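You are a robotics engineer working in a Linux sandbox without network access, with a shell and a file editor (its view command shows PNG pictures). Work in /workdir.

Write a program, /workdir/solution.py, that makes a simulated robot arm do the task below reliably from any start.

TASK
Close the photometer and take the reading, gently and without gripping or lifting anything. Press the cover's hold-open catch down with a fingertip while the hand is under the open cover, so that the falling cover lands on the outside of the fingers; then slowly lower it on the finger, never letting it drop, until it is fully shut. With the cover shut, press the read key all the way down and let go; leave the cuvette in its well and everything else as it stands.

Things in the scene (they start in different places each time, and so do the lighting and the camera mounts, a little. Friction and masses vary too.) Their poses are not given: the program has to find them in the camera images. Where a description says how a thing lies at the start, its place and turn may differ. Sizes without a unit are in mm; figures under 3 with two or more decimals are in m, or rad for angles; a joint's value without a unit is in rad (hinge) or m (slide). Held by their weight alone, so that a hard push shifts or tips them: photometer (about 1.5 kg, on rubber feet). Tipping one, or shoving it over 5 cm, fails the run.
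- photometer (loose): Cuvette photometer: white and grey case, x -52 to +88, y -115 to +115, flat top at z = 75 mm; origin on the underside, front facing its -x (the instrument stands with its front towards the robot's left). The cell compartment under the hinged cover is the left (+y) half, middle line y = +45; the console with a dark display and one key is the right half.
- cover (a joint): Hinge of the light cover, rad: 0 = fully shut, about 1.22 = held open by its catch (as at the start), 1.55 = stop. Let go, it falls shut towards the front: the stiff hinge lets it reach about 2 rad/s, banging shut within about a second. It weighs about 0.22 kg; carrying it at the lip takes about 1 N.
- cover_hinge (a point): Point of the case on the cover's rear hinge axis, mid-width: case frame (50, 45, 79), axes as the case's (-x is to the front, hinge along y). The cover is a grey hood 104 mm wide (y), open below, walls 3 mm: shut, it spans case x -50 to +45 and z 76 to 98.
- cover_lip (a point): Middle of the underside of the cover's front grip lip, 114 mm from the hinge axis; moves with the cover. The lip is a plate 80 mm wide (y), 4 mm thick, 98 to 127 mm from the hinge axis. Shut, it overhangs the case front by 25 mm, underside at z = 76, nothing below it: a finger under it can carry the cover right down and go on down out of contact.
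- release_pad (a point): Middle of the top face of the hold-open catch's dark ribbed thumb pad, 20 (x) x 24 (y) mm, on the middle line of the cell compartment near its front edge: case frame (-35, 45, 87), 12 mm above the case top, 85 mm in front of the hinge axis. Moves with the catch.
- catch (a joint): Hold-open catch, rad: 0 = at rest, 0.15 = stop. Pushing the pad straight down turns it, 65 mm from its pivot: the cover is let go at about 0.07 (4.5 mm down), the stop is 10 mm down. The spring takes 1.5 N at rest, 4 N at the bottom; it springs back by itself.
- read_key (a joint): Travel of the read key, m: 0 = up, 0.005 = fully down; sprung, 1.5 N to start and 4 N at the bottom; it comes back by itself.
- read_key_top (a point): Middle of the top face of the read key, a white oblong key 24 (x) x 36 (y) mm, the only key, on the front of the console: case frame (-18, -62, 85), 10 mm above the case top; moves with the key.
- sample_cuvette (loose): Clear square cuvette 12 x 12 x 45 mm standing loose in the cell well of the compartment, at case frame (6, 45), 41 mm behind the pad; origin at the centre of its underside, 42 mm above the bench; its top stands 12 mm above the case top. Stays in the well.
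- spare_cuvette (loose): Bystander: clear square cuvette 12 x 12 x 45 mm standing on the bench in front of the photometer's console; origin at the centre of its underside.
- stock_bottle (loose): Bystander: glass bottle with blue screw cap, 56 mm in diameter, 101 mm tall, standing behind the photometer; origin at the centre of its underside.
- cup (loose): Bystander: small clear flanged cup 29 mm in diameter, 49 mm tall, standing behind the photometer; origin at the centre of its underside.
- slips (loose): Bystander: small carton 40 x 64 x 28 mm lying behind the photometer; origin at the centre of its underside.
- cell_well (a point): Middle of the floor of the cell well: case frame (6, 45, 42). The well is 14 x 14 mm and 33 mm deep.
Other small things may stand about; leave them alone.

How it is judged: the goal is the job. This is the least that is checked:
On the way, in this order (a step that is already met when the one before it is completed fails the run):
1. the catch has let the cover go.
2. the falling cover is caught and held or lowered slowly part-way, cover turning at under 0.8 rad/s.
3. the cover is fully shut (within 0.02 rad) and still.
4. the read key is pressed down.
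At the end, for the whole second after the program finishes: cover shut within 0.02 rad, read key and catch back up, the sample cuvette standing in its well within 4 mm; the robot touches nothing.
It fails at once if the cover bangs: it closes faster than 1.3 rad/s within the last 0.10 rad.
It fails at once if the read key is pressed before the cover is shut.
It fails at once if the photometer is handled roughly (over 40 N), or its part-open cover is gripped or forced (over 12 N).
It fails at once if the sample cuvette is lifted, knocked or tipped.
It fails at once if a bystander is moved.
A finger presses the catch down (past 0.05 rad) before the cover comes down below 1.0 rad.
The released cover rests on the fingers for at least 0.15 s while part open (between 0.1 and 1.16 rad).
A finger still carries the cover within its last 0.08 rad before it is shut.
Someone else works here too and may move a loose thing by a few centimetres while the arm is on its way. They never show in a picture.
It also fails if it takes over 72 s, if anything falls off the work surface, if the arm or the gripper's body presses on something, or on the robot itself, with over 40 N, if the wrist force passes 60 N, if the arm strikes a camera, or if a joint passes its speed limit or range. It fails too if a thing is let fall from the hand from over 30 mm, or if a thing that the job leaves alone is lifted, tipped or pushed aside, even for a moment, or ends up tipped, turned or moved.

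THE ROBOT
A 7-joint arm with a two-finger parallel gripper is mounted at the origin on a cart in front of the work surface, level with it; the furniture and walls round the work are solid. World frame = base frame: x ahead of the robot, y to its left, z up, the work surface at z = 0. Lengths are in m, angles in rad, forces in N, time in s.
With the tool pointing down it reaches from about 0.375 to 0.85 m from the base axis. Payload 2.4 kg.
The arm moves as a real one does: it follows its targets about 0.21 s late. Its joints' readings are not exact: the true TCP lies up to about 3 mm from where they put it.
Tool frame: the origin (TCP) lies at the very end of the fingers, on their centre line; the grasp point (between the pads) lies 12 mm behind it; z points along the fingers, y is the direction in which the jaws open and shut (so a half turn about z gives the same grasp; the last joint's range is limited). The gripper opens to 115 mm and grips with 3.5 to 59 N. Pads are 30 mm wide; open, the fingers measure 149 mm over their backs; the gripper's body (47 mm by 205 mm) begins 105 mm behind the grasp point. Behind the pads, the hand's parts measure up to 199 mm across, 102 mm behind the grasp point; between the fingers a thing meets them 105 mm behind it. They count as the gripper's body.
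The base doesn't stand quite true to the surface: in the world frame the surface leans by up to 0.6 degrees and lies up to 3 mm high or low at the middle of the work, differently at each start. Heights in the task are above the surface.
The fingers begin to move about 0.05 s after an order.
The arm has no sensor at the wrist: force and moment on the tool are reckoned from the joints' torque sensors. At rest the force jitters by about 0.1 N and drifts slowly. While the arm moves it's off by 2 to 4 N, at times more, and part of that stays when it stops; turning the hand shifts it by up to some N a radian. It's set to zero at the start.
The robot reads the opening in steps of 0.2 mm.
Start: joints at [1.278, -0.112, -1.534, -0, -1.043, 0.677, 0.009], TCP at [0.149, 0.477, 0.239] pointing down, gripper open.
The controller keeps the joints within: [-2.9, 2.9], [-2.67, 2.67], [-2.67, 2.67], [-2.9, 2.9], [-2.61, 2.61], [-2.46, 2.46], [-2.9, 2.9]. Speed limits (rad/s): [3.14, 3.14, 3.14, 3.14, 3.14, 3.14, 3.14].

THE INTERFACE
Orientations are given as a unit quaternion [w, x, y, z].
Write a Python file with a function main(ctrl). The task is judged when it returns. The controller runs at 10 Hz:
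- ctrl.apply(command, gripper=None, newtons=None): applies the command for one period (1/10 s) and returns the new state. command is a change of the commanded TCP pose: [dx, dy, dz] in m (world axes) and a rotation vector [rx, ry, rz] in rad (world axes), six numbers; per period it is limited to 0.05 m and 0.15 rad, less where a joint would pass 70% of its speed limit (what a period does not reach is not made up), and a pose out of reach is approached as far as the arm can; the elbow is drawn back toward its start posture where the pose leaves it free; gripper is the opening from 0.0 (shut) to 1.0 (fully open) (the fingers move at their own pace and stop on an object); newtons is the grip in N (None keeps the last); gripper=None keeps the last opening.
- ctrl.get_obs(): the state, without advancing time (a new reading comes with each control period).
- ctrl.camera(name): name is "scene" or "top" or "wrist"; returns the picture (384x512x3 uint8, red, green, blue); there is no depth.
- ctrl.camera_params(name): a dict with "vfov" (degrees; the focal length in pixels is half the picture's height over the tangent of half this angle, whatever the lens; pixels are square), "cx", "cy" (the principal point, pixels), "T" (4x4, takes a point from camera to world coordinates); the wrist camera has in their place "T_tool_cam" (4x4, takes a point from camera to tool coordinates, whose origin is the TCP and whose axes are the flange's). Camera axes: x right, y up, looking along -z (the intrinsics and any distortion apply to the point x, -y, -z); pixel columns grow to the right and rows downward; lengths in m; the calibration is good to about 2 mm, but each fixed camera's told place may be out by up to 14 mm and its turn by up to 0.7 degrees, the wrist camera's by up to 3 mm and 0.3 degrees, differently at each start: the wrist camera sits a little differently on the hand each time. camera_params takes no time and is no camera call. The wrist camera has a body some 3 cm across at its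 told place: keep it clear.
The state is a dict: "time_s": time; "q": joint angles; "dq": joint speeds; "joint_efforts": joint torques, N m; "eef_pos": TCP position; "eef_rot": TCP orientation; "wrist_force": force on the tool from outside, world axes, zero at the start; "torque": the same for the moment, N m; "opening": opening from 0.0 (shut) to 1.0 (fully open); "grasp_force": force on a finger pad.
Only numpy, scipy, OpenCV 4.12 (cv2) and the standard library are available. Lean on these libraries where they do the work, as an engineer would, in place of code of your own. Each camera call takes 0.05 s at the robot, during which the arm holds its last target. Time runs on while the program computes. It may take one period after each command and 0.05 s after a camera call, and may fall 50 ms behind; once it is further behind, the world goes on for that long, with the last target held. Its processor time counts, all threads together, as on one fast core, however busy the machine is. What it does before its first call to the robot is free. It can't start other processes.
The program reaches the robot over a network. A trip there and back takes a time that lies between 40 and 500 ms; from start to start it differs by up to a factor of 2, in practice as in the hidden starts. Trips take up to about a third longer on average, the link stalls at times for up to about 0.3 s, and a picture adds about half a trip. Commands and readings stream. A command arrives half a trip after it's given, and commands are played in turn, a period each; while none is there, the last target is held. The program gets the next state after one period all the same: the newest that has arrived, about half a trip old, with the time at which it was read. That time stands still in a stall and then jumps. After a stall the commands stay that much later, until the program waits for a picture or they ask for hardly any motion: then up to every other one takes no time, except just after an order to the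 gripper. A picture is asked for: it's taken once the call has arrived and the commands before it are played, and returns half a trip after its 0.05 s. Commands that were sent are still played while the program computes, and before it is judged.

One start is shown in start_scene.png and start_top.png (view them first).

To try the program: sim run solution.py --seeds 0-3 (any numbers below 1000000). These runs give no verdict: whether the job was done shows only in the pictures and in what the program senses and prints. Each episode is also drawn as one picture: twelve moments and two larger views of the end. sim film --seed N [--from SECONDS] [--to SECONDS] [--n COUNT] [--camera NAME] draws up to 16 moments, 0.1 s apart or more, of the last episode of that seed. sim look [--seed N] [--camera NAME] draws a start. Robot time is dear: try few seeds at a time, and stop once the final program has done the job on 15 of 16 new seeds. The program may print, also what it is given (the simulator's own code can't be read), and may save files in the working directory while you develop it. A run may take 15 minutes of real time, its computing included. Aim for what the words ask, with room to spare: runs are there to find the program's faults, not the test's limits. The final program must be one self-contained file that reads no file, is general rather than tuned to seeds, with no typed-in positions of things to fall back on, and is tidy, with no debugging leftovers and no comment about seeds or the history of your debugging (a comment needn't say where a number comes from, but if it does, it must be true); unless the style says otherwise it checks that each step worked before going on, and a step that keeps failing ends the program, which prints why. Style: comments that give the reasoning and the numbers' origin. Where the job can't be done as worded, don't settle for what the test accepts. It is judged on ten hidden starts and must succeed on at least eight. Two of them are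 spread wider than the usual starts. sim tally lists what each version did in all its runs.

View /workdir/start_scene.png

View /workdir/start_top.png

```bash
cd /workdir; ls -la; sim --help; sim run --help; sim look --help; sim film --help; nproc; python3 -c "import cv2,scipy;print(cv2.__version__,scipy.__version__)"; python3 -c "import matplotlib"
```

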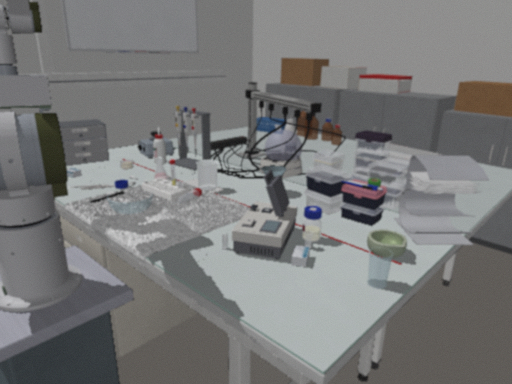

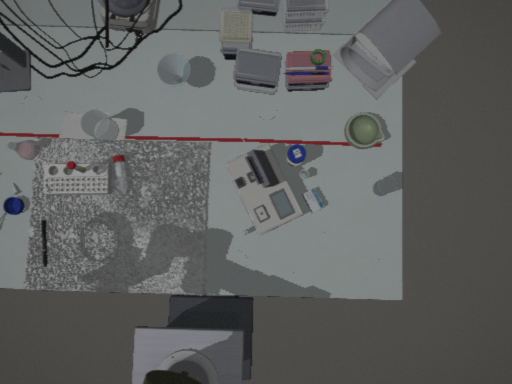

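```text
total 572
drwxr-xr-x  3 agent agent   4096 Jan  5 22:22 .
drwxr-xr-x 23 root  root    4096 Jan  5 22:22 ..
drwxr-xr-x  2 agent agent   4096 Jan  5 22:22 pics
-rw-r--r--  1 agent agent 299656 Jan  1  1970 start_scene.png
-rw-r--r--  1 agent agent 270296 Jan  1  1970 start_top.png
usage: sim [-h] {run,look,film,tally} ...

positional arguments:
  {run,look,film,tally}

options:
  -h, --help            show this help message and exit
usage: sim run [-h] [--seeds SEEDS] [--film] program

positional arguments:
  program

options:
  -h, --help     show this help message and exit
  --seeds SEEDS
  --film
usage: sim look [-h] [--seed SEED] [--camera CAMERA]

options:
  -h, --help       show this help message and exit
  --seed SEED
  --camera CAMERA
usage: sim film [-h] [--seed SEED] [--from START] [--to STOP] [--n N]
                [--camera CAMERA]

options:
  -h, --help       show this help message and exit
  --seed SEED
  --from START
  --to STOP
  --n N
  --camera CAMERA
4
4.12.0 1.16.1
Traceback (most recent call last):
  File "<string>", line 1, in <module>
    import matplotlib
ModuleNotFoundError: No module named 'matplotlib'
```

```bash
cd /workdir; mkdir -p d; cat > probe.py <<'E'
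import numpy as np, cv2, pickle, time, os
def main(ctrl):
    o=ctrl.get_obs(); print(o)
    D={'obs':o}
    for n in ['scene','top','wrist']:
        p=ctrl.camera_params(n); print(n,p)
        D[n]=(ctrl.camera(n),p); print(ctrl.get_obs()['time_s'])
    k='%.5f'%D['top'][1]['T'][0][3]
    print(k)
    pickle.dump(D,open('/workdir/d/p_%s.pkl'%k,'wb'))
E
sim run probe.py --seeds 0-1; for s in 2 3 4 5 6 7 8 9; do sim look --seed $s --camera top; done; ls d pics; sim tally
```

```text
seed 0: ran (1.67 s)
  peaks (forces smoothed over 0.04 s; joint_speed as a share of its limit): {'wrist_N': 0.06, 'joint_speed': 0.0}
  printed:
    {'time_s': 0.0, 'q': array([ 1.27781480e+00, -1.06278426e-01, -1.53373400e+00,  2.74767839e-05,
           -1.04553468e+00,  6.76809897e-01,  8.80201883e-03]), 'dq': array([-0.00161745, -0.000429  , -0.00059467,  0.00046799,  0.00122725,
            0.00169064,  0.00053788]), 'joint_efforts': array([-1.56213125e-02, -3.45660408e+01,  4.84208348e+01, -4.10475783e+00,
            2.78822843e+00,  9.91885879e-02,  1.25929138e-02]), 'eef_pos': array([0.14809853, 0.47575147, 0.23542052]), 'eef_rot': array([-0.00329161, -0.59277668,  0.80535642, -0.00245074]), 'wrist_force': array([0., 0., 0.]), 'torque': array([-0.00221088, -0.00143008, -0.00332551]), 'grasp_force': 0.0, 'opening': 0.9994623655913977}
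    scene {'vfov': 52.65412441118409, 'cx': 263.721164193488, 'cy': 193.29050514900254, 'T': array([[ 0.68253789,  0.2830197 , -0.6738263 , -0.20384942],
           [-0.72971132,  0.21244807, -0.64991323, -0.94293173],
           [-0.04078515,  0.93528908,  0.35152654,  0.52669019],
           [ 0.        ,  0.        ,  0.        ,  1.        ]])}
    0.1083
    top {'vfov': 43.17083561468976, 'cx': 259.72637690400217, 'cy': 191.52098309153882, 'T': array([[-0.00302523,  0.99471674, -0.1026131 ,  0.43533376],
           [-0.99998584, -0.0034584 , -0.00404373, -0.19179631],
           [-0.00437724,  0.10259941,  0.99471312,  1.44327893],
           [ 0.        ,  0.        ,  0.        ,  1.        ]])}
    0.2167
    wrist {'vfov': 55.443369279166944, 'cx': 254.37092281046557, 'cy': 191.37690001175673, 'T_tool_cam': array([[-1.12686909e-03, -9.74011217e-01, -2.26496972e-01,
            -6.92525666e-02],
           [-9.99999295e-01,  1.18234442e-03, -1.09266079e-04,
             1.31953129e-02],
           [ 3.74223819e-04,  2.26496690e-01, -9.74011863e-01,
            -1.93103385e-01],
           [ 0.00000000e+00,  0.00000000e+00,  0.00000000e+00,
             1.00000000e+00]])}
    0.35
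    0.43533
seed 1: ran (1.75 s)
  peaks (forces smoothed over 0.04 s; joint_speed as a share of its limit): {'wrist_N': 0.14, 'joint_speed': 0.0}
  printed:
    {'time_s': 0.0, 'q': array([ 1.27783364e+00, -1.06351438e-01, -1.53373792e+00,  1.44560467e-03,
           -1.04558573e+00,  6.76850298e-01,  8.80167362e-03]), 'dq': array([-0.00368118,  0.0004507 ,  0.00324429,  0.00038845,  0.00183634,
            0.00061788,  0.00089351]), 'joint_efforts': array([-3.09346421e-01, -3.40799189e+01,  4.84432567e+01, -1.75242772e+00,
            2.85614997e+00,  8.07365355e-02,  1.21750994e-02]), 'eef_pos': array([0.14742767, 0.47592147, 0.23542774]), 'eef_rot': array([-0.00372125, -0.59286817,  0.8052887 , -0.00189631]), 'wrist_force': array([0., 0., 0.]), 'torque': array([ 0.00328164, -0.00750825,  0.00222139]), 'grasp_force': 0.0, 'opening': 0.9994623655913977}
    scene {'vfov': 52.65412441118409, 'cx': 263.721164193488, 'cy': 193.29050514900254, 'T': array([[ 0.68884332,  0.26739895, -0.67378979, -0.17995302],
           [-0.72483408,  0.24059443, -0.64554618, -0.91897985],
           [-0.0105083 ,  0.93306598,  0.35955174,  0.52938268],
           [ 0.        ,  0.        ,  0.        ,  1.        ]])}
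    0.1083
    top {'vfov': 43.17083561468976, 'cx': 259.72637690400217, 'cy': 191.52098309153882, 'T': array([[-1.89702298e-02,  9.97315223e-01, -7.07281839e-02,
             4.36806173e-01],
           [-9.99819910e-01, -1.88854405e-02,  1.86737695e-03,
            -1.90651007e-01],
           [ 5.26630557e-04,  7.07508710e-02,  9.97493878e-01,
             1.43057530e+00],
           [ 0.00000000e+00,  0.00000000e+00,  0.00000000e+00,
             1.00000000e+00]])}
    0.2667
    wrist {'vfov': 55.443369279166944, 'cx': 254.37092281046557, 'cy': 191.37690001175673, 'T_tool_cam': array([[-1.12686909e-03, -9.74011217e-01, -2.26496972e-01,
            -6.92525160e-02],
           [-9.99999295e-01,  1.18234442e-03, -1.09266079e-04,
             1.31944122e-02],
           [ 3.74223819e-04,  2.26496690e-01, -9.74011863e-01,
            -1.93101494e-01],
           [ 0.00000000e+00,  0.00000000e+00,  0.00000000e+00,
             1.00000000e+00]])}
    0.425
    0.43681
2 run
picture: /workdir/pics/look_1.png
picture: /workdir/pics/look_2.png
picture: /workdir/pics/look_3.png
picture: /workdir/pics/look_4.png
picture: /workdir/pics/look_5.png
picture: /workdir/pics/look_6.png
picture: /workdir/pics/look_7.png
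picture: /workdir/pics/look_8.png
d:
p_0.43533.pkl
p_0.43681.pkl

pics:
look_1.png
look_2.png
look_3.png
look_4.png
look_5.png
look_6.png
look_7.png
look_8.png
version 1, probe.py: 2 runs, on seeds 0-1; peak wrist force 0 N, highest fall 0 mm, largest shift of a thing to be left alone 0 mm
The program as it stands hasn't run.
```

```bash
cd /workdir; python3 -c "
import cv2,numpy as np,pickle
ims=[cv2.imread('pics/look_%d.png'%i) for i in range(1,9)]
print(ims[0].shape)
D=pickle.load(open('d/p_0.43681.pkl','rb'))
ims.append(D['wrist'][0][:,:,::-1])
ims=[cv2.resize(i,(512,384)) for i in ims]
cv2.imwrite('m.png',np.vstack([np.hstack(ims[i:i+3]) for i in (0,3,6)]))
a=cv2.imread('start_top.png')[120:260,200:350];b=cv2.imread('start_scene.png')[150:290,200:350]
cv2.imwrite('z.png',cv2.resize(np.hstack([a,b]),None,fx=5,fy=5,interpolation=cv2.INTER_CUBIC))
"
```

View /workdir/m.png

View /workdir/z.png

```text
(384, 512, 3)
```

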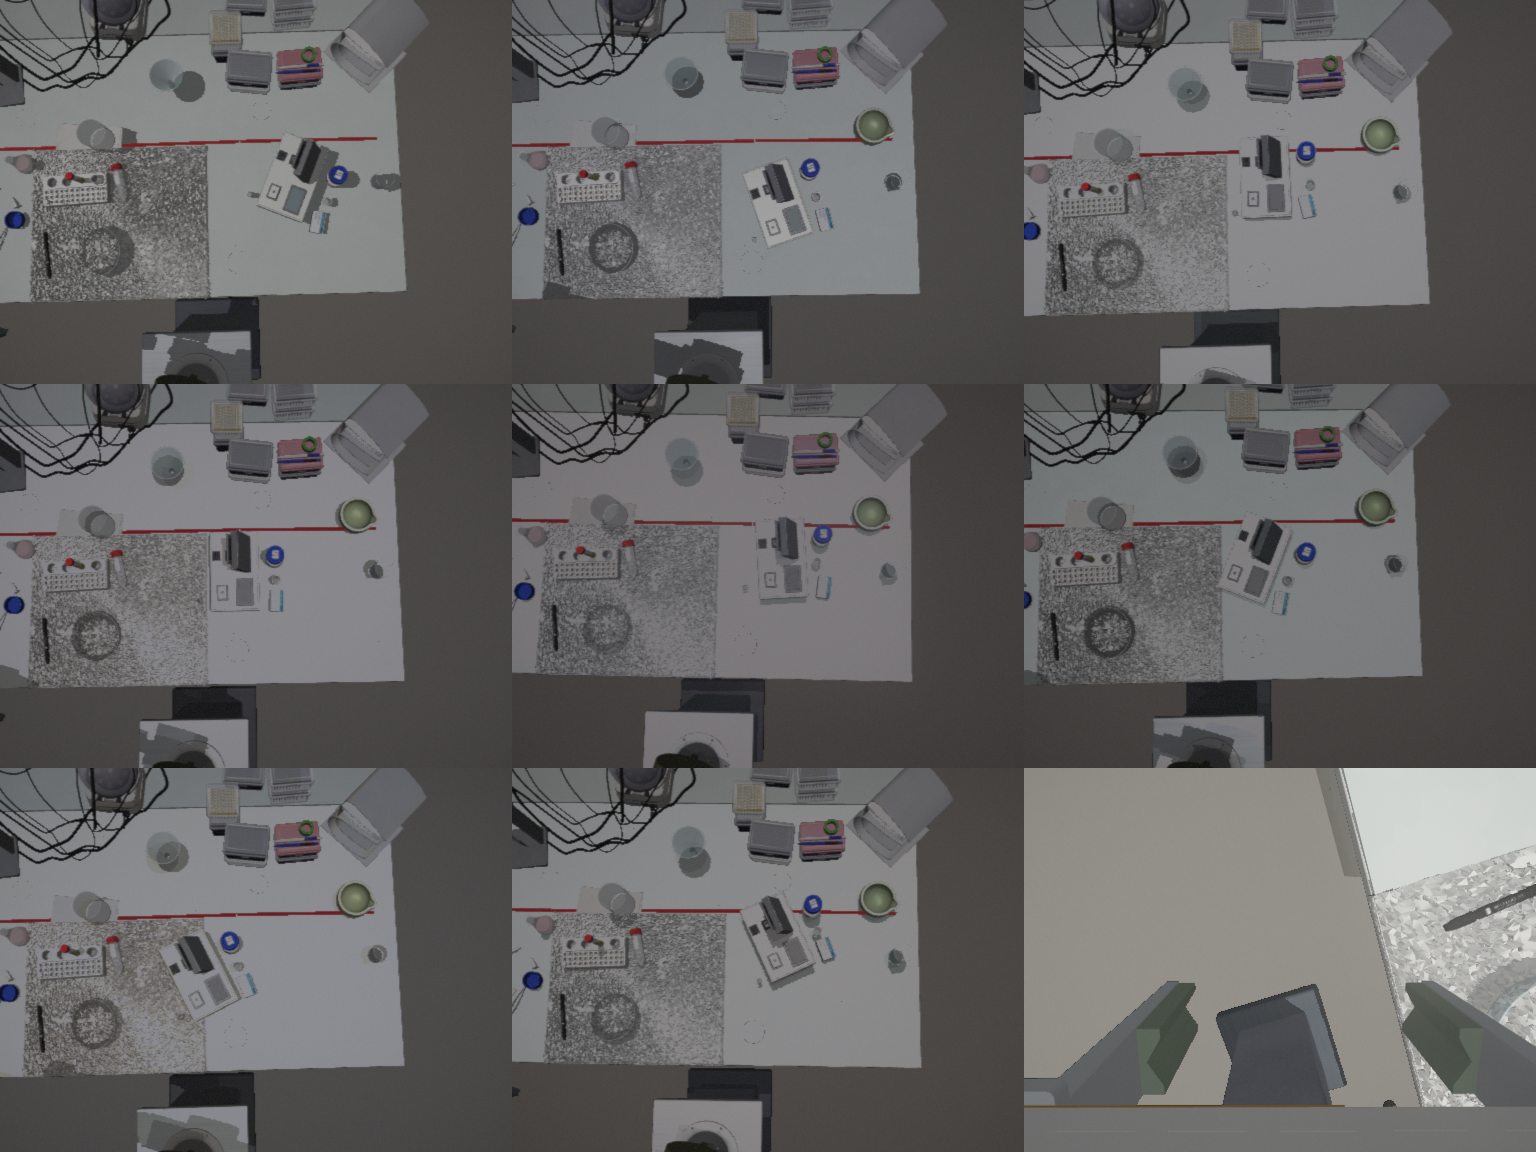

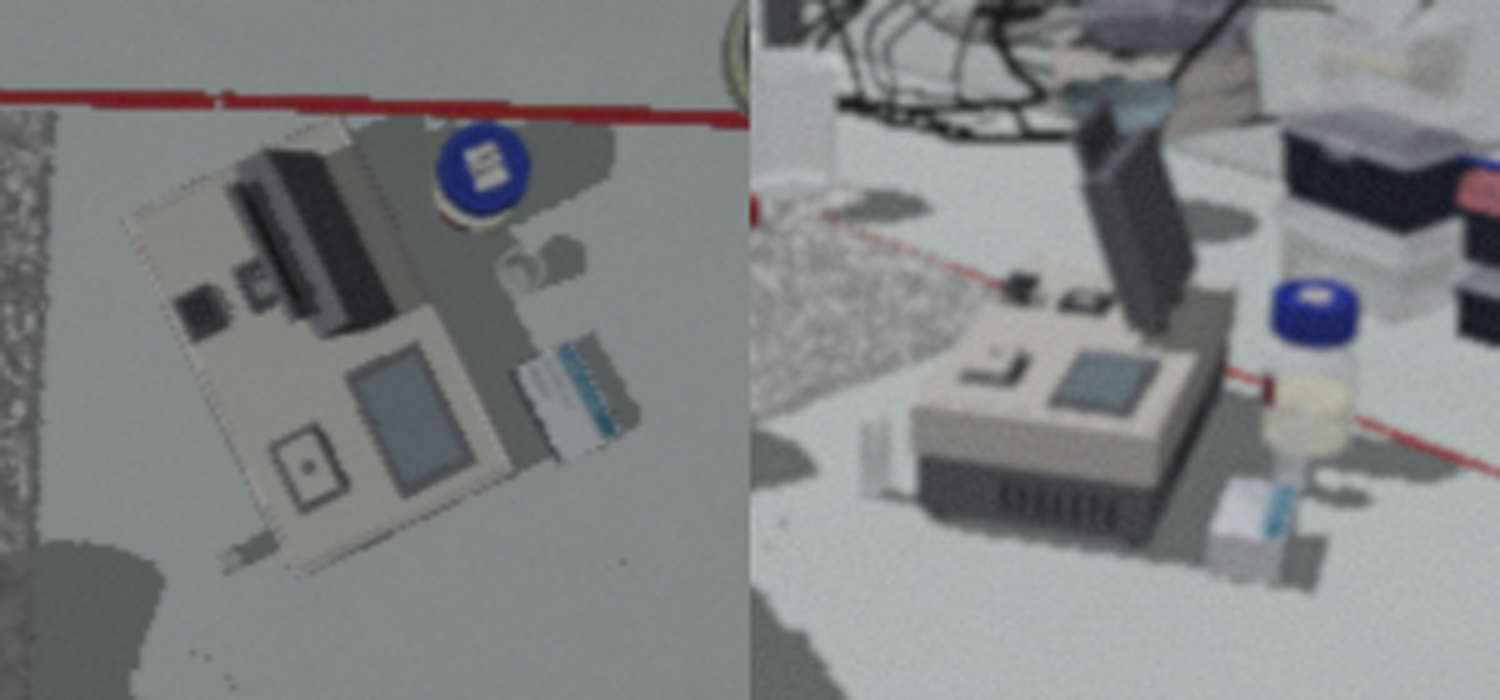

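```bash
cd /workdir; cat > lib0.py <<'E'
import numpy as np, cv2, pickle
from scipy.spatial.transform import Rotation as Rot, Slerp
def Rq(q): return Rot.from_quat([q[1],q[2],q[3],q[0]])
def proj(P,T,p):
    c=(np.asarray(P)-T[:3,3])@T[:3,:3]; f=192/np.tan(np.radians(p['vfov'])/2)
    return np.stack([p['cx']+f*c[...,0]/-c[...,2],p['cy']-f*c[...,1]/-c[...,2]],-1)
def coarse(img,p):
    T=np.array(p['T']);res=.003
    xs=np.arange(.15,1.0,res);ys=np.arange(-.7,.45,res)
    X,Y=np.meshgrid(xs,ys)
    uv=proj(np.stack([X,Y,X*0+.075],-1),T,p).astype(np.float32)
    g=cv2.remap(cv2.cvtColor(img,cv2.COLOR_RGB2GRAY).astype(np.float32),uv[...,0],uv[...,1],cv2.INTER_LINEAR)
    out=[]
    for yaw in np.radians(np.arange(-150,-29,4)):
        N=105;t=np.zeros((N*3,N*3),np.float32)
        R=np.array([[np.cos(yaw),-np.sin(yaw)],[np.sin(yaw),np.cos(yaw)]])
        for x0,x1,y0,y1,v in [(-52,88,-115,115,1),(22,70,-100,-24,.65),(-34,-2,-84,-40,.55),(-30,-6,-80,-44,1),(-45,-25,33,57,.3),(-8,20,31,59,.5),(10,65,-7,97,.4)]:
            P=np.array([[x0,y0],[x1,y0],[x1,y1],[x0,y1]])@R.T+N*1.5-.5
            cv2.fillConvexPoly(t,np.round(P).astype(np.int32),v)
        m=(cv2.resize((t>0).astype(np.float32),(N,N),interpolation=cv2.INTER_AREA)>.99).astype(np.float32)
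        t=cv2.resize(t,(N,N),interpolation=cv2.INTER_AREA)
        s=np.nan_to_num(cv2.matchTemplate(g,t,cv2.TM_CCOEFF_NORMED,mask=m),posinf=0,neginf=0)
        _,v,_,l=cv2.minMaxLoc(s); out.append((v,xs[l[0]+N//2],ys[l[1]+N//2],yaw))
    return max(out)
E
python3 -c "
from lib0 import *
import time
for k in ['0.43533','0.43681']:
  D=pickle.load(open('d/p_%s.pkl'%k,'rb'));t=time.process_time();print(coarse(*D['top']),time.process_time()-t)
for i in range(1,9): print(np.round(coarse(cv2.imread('pics/look_%d.png'%i)[:,:,::-1].copy(),D['top'][1]),3))
print(Rq(D['obs']['eef_rot']).as_matrix())
"
```

```text
(0.8505367636680603, np.float64(0.6090000000000004), np.float64(-0.21699999999999953), np.float64(-1.2217304763960306)) 0.443504279
(0.7843961119651794, np.float64(0.6450000000000005), np.float64(0.056000000000000716), np.float64(-0.8726646259971648)) 0.3702667399999999
[ 0.753  0.582 -0.271 -1.92 ]
[ 0.883  0.498 -0.193 -1.222]
[ 0.842  0.579 -0.121 -1.501]
[ 0.786  0.549 -0.103 -1.501]
[ 0.873  0.585 -0.202 -1.501]
[ 0.83   0.594 -0.094 -1.92 ]
[ 0.819  0.489 -0.004 -1.082]
[ 0.83   0.594 -0.193 -1.152]
[[-0.29698698 -0.95487419 -0.00374484]
 [-0.95484596  0.29700748 -0.00746657]
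 [ 0.00824188  0.00135828 -0.99996511]]
```

```bash
cd /workdir; cat lib0.py > probe2.py; cat >> probe2.py <<'E'
def main(ctrl):
    o=ctrl.get_obs(); S={'p':o['eef_pos'].copy(),'R':Rq(o['eef_rot'])}; log=[];pics=[]
    top=(ctrl.camera('top'),ctrl.camera_params('top'))
    v,x,y,yaw=coarse(*top); C=Rot.from_euler('z',yaw); c=np.array([x,y,0])
    def go(pc,tilt,T,g=None,roll=0):
        p=c+C.apply(np.array(pc)/1e3); a=np.radians(tilt)
        z=np.array([np.sin(a),0,-np.cos(a)]);xx=np.array([0,-1.,0])
        R=C*Rot.from_matrix(np.c_[xx,np.cross(z,xx),z])*Rot.from_euler('z',roll,degrees=True)
        p0,R0=S['p'],S['R'];rv=(R*R0.inv()).as_rotvec();n=int(T*10)
        for i in range(1,n+1):
            s=.5-.5*np.cos(np.pi*i/n);pp=p0+(p-p0)*s;RR=Rot.from_rotvec(rv*s)*R0
            log.append((ctrl.apply(np.r_[pp-S['p'],(RR*S['R'].inv()).as_rotvec()],gripper=g),pp));S['p'],S['R']=pp,RR
        for i in range(10): log.append((ctrl.apply(np.zeros(6)),p))
        im=ctrl.camera('wrist');o=ctrl.get_obs();pics.append((im,o,ctrl.camera('scene'),ctrl.camera('top')))
        print(o['time_s'],np.round(o['q'],2),np.round((o['eef_pos']-p)*1e3,1),np.round((Rq(o['eef_rot'])*R.inv()).as_rotvec(),3),np.round(o['wrist_force'],1))
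    go((-150,-20,260),0,4)
    go((-20,-20,260),0,2)
    go((-60,0,170),20,2)
    go((-70,-40,130),20,2)
    go((-70,45,130),45,2)
    go((-45,45,110),45,2,0.)
    go((-80,45,110),60,2,0.)
    go((-80,45,130),45,2,0.3)
    go((-20,-62,130),10,2,0.)
    pickle.dump((pics,log,ctrl.camera_params('wrist'),(x,y,yaw),top,ctrl.camera_params('scene')),open('/workdir/d/q_%.5f.pkl'%top[1]['T'][0][3],'wb'))
E
sim run probe2.py --seeds 0 --film; python3 -c "
from lib0 import *
pics=pickle.load(open('d/q_0.43533.pkl','rb'))[0]
ims=[p[0][:,:,::-1] for p in pics]
cv2.imwrite('m.png',np.vstack([np.hstack(ims[i:i+3]) for i in (0,3,6)]))
ims=[p[2][:,:,::-1] for p in pics]
cv2.imwrite('z.png',np.vstack([np.hstack(ims[i:i+3]) for i in (0,3,6)]))
"; ls pics
```

View /workdir/m.png

View /workdir/z.png

```text
seed 0: stopped at 13.84 s: the force at the wrist passed 60 N (13.84 s, 0.35 s of it while the program computed)
  peaks (forces smoothed over 0.04 s; joint_speed as a share of its limit): {'wrist_N': 60.12, 'joint_speed': 0.21}
  printed:
    5.5833 [-0.14  0.   -1.38  0.   -1.    0.75 -0.49] [0.5 1.7 3.1] [ 0.003 -0.008  0.   ] [ 2.6 -2.1 -0.9]
    8.9583 [-0.33  0.21 -1.18  0.01 -0.91  0.83 -0.68] [0.6 1.6 3.2] [ 0.003 -0.008  0.   ] [ 4.7 -1.1 -0.7]
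    12.3167 [-0.01  0.02 -1.61 -0.33 -0.88  0.5  -0.31] [0.3 0.1 5.8] [ 0.    -0.009 -0.001] [-2.2 -2.1  9.6]
seed 0 drawn, picture: /workdir/pics/film_3_0.png
1 run
film_3_0.png
look_1.png
look_2.png
look_3.png
look_4.png
look_5.png
look_6.png
look_7.png
look_8.png
Traceback (most recent call last):
  File "<string>", line 3, in <module>
    pics=pickle.load(open('d/q_0.43533.pkl','rb'))[0]
                     ~~~~^^^^^^^^^^^^^^^^^^^^^^^^
FileNotFoundError: [Errno 2] No such file or directory: 'd/q_0.43533.pkl'
```

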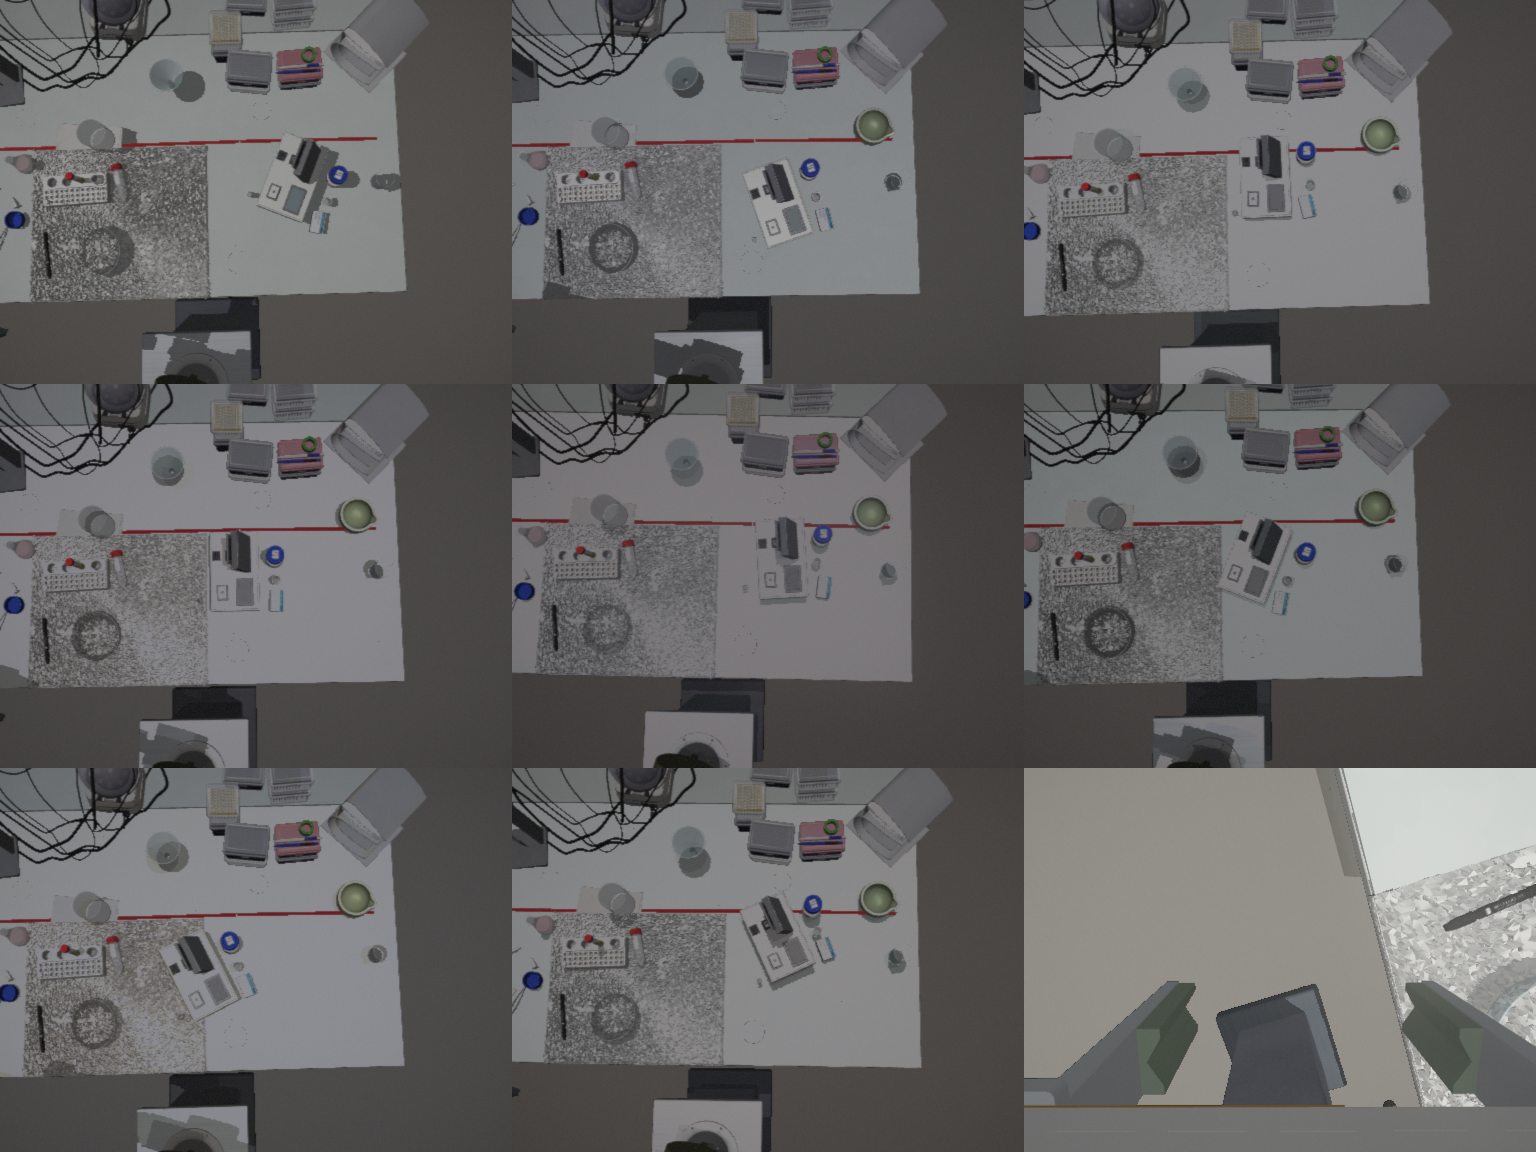

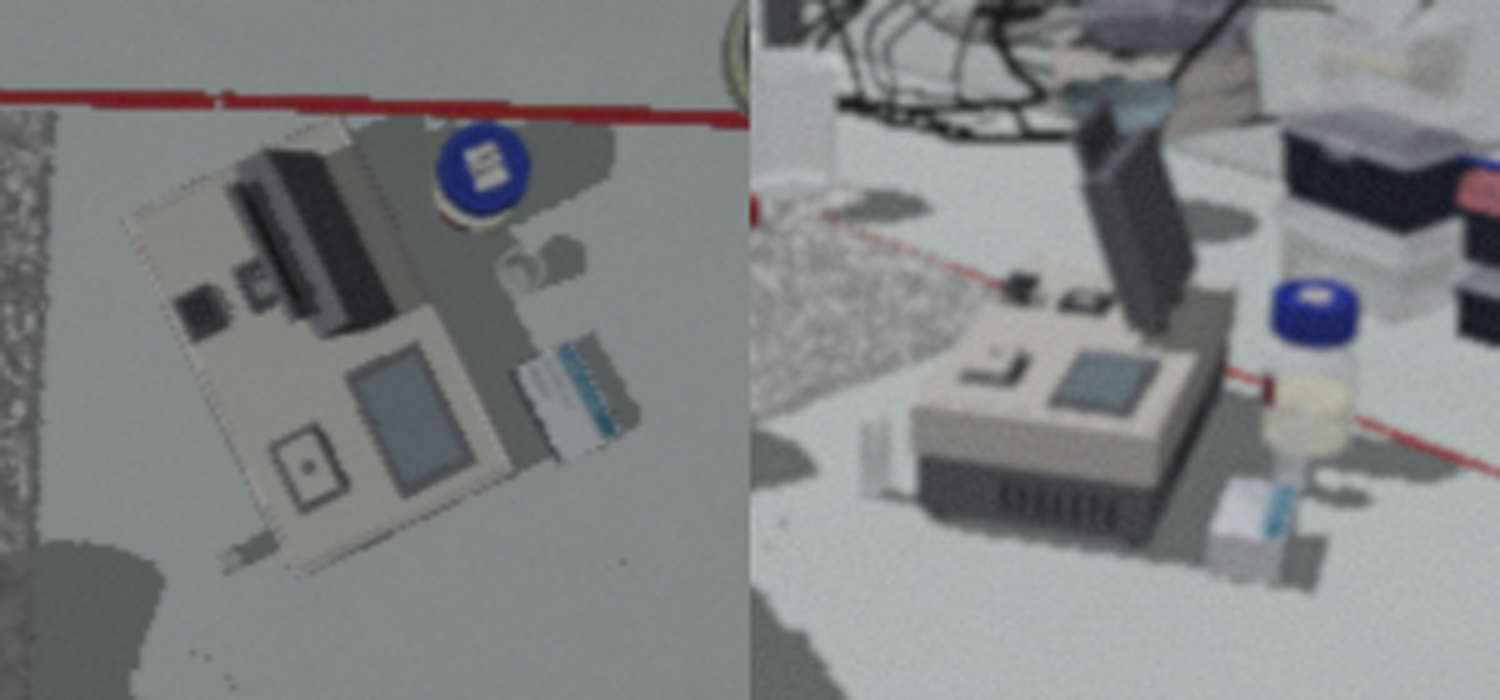

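View /workdir/pics/film_3_0.png

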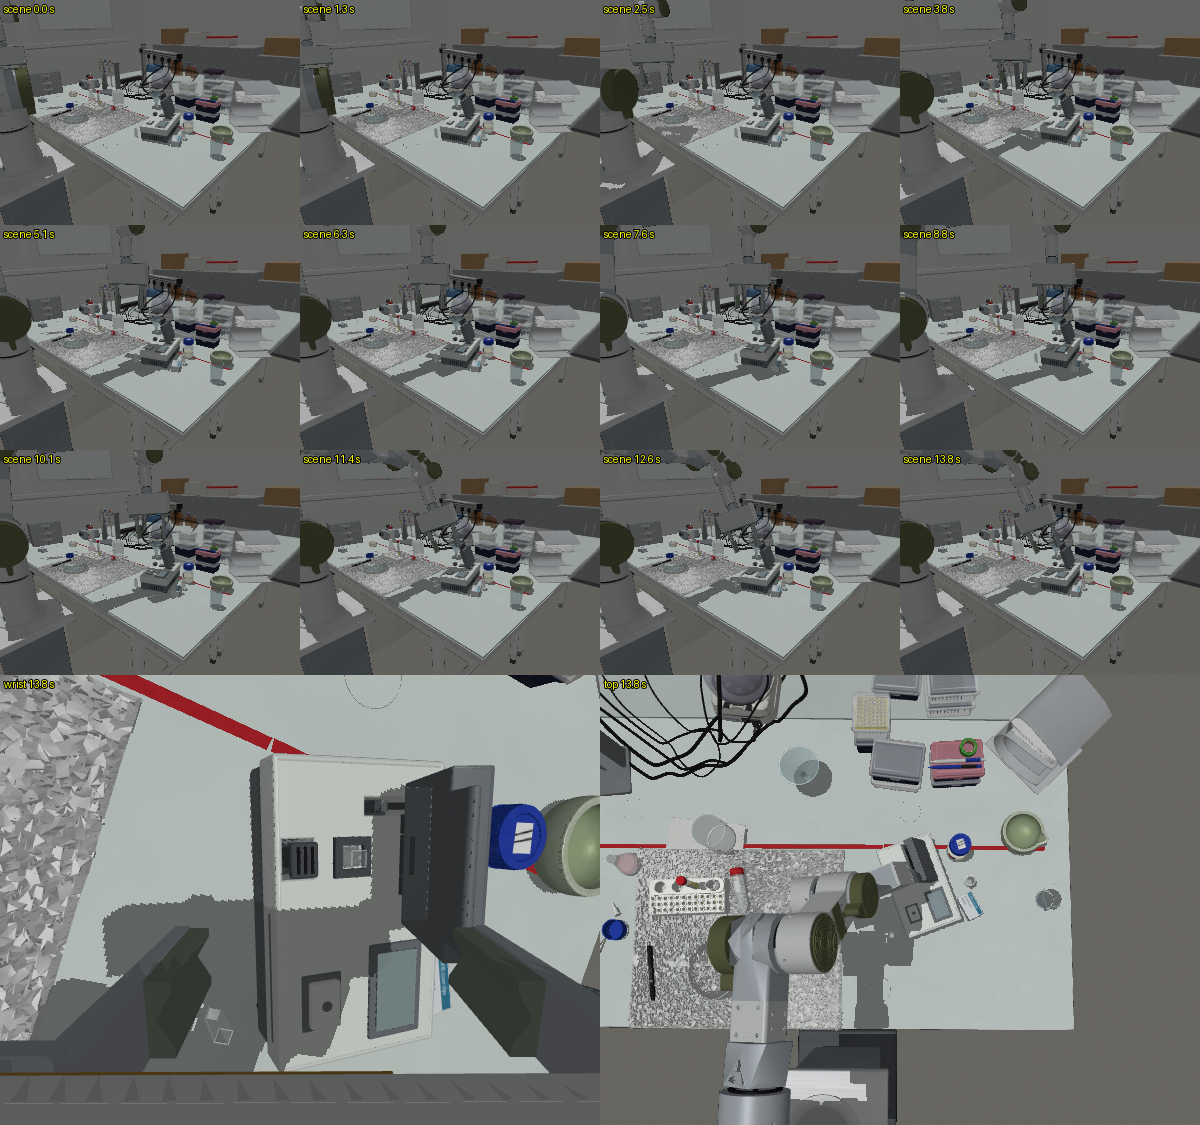

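```bash
cd /workdir; python3 - <<'E'
s=open('probe2.py').read()
a=s.index("    go((-150");b=s.index("    pickle.dump((pics")
s=s[:a]+'''    go((-150,-20,260),0,4)
    go((-20,-20,260),0,2,.5)
    go((-70,-20,170),20,2,0.)
    go((-70,-40,130),30,2)
    go((-70,45,130),45,2)
    go((-42,45,105),45,2,0.)
    go((-80,45,110),60,2,0.)
    go((-90,45,130),45,2,0.25)
    go((-70,-62,130),30,2,0.)
    go((-20,-62,110),10,2,0.)
'''+s[b:]
s=s.replace("S['p'],S['R']=pp,RR\n","S['p'],S['R']=pp,RR\n            assert np.linalg.norm(log[-1][0]['wrist_force'])<18\n")
open('probe2.py','w').write(s)
E
sim run probe2.py --seeds 0 --film; python3 -c "
from lib0 import *
pics=pickle.load(open('d/q_0.43533.pkl','rb'))[0]
ims=[p[0][:,:,::-1] for p in pics[1:]]
cv2.imwrite('m.png',np.vstack([np.hstack(ims[i:i+3]) for i in (0,3,6)]))
ims=[cv2.resize(p[2][50:270,100:393,::-1],(512,384),interpolation=cv2.INTER_CUBIC) for p in pics[1:]]
cv2.imwrite('z.png',np.vstack([np.hstack(ims[i:i+3]) for i in (0,3,6)]))
"; ls pics
```

View /workdir/m.png

View /workdir/z.png

```text
seed 0: ran (37.92 s, 0.35 s of it while the program computed)
  peaks (forces smoothed over 0.04 s; joint_speed as a share of its limit): {'wrist_N': 0.76, 'joint_speed': 0.21}
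  printed:
    5.5833 [-0.14  0.   -1.38  0.   -1.    0.75 -0.49] [0.5 1.7 3.1] [ 0.003 -0.008  0.   ] [ 2.6 -2.1 -0.9]
    8.9583 [-0.33  0.21 -1.18  0.01 -0.91  0.83 -0.68] [0.6 1.6 3.2] [ 0.003 -0.008  0.   ] [ 4.7 -1.1 -0.7]
    12.3167 [-0.   -0.04 -1.67 -0.33 -0.91  0.48 -0.31] [0.9 1.7 3.2] [ 0.003 -0.008  0.003] [ 3.  -3.4 -0.7]
    15.6667 [ 0.13 -0.1  -1.88 -0.53 -0.9   0.37 -0.08] [0.7 1.7 3.1] [ 0.003 -0.007  0.004] [ 3.4 -3.3  0.1]
    19.075 [ 0.34  0.16 -1.77 -0.82 -0.85  0.45  0.26] [0.3 1.5 3.2] [ 0.002 -0.005  0.005] [ 3.4 -4.  -1.5]
    22.55 [ 0.28  0.21 -1.78 -0.85 -0.83  0.4   0.26] [0.9 2.  2.7] [ 0.003 -0.006  0.007] [ 3.7 -2.   0.1]
    26.075 [ 0.49  0.33 -1.83 -1.06 -0.9   0.49  0.58] [-0.5  1.   2.9] [-0.    -0.002  0.006] [ 4.2 -3.9 -0.5]
    29.4667 [ 0.38  0.17 -1.77 -0.82 -0.88  0.44  0.28] [1.2 2.  3.1] [ 0.003 -0.007  0.007] [ 3.8 -3.5 -1.6]
    32.9917 [ 0.13 -0.16 -1.93 -0.53 -0.94  0.34 -0.09] [0.5 1.6 3.1] [ 0.003 -0.007  0.004] [ 4.8 -3.2  0. ]
    36.35 [-0.26  0.05 -1.65 -0.14 -0.87  0.46 -0.59] [0.7 1.6 3.3] [ 0.003 -0.008  0.001] [ 3.3 -2.6 -0.3]
seed 0 drawn, picture: /workdir/pics/film_4_0.png
1 run
film_3_0.png
film_4_0.png
look_1.png
look_2.png
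look_3.png
look_4.png
look_5.png
look_6.png
look_7.png
look_8.png
```

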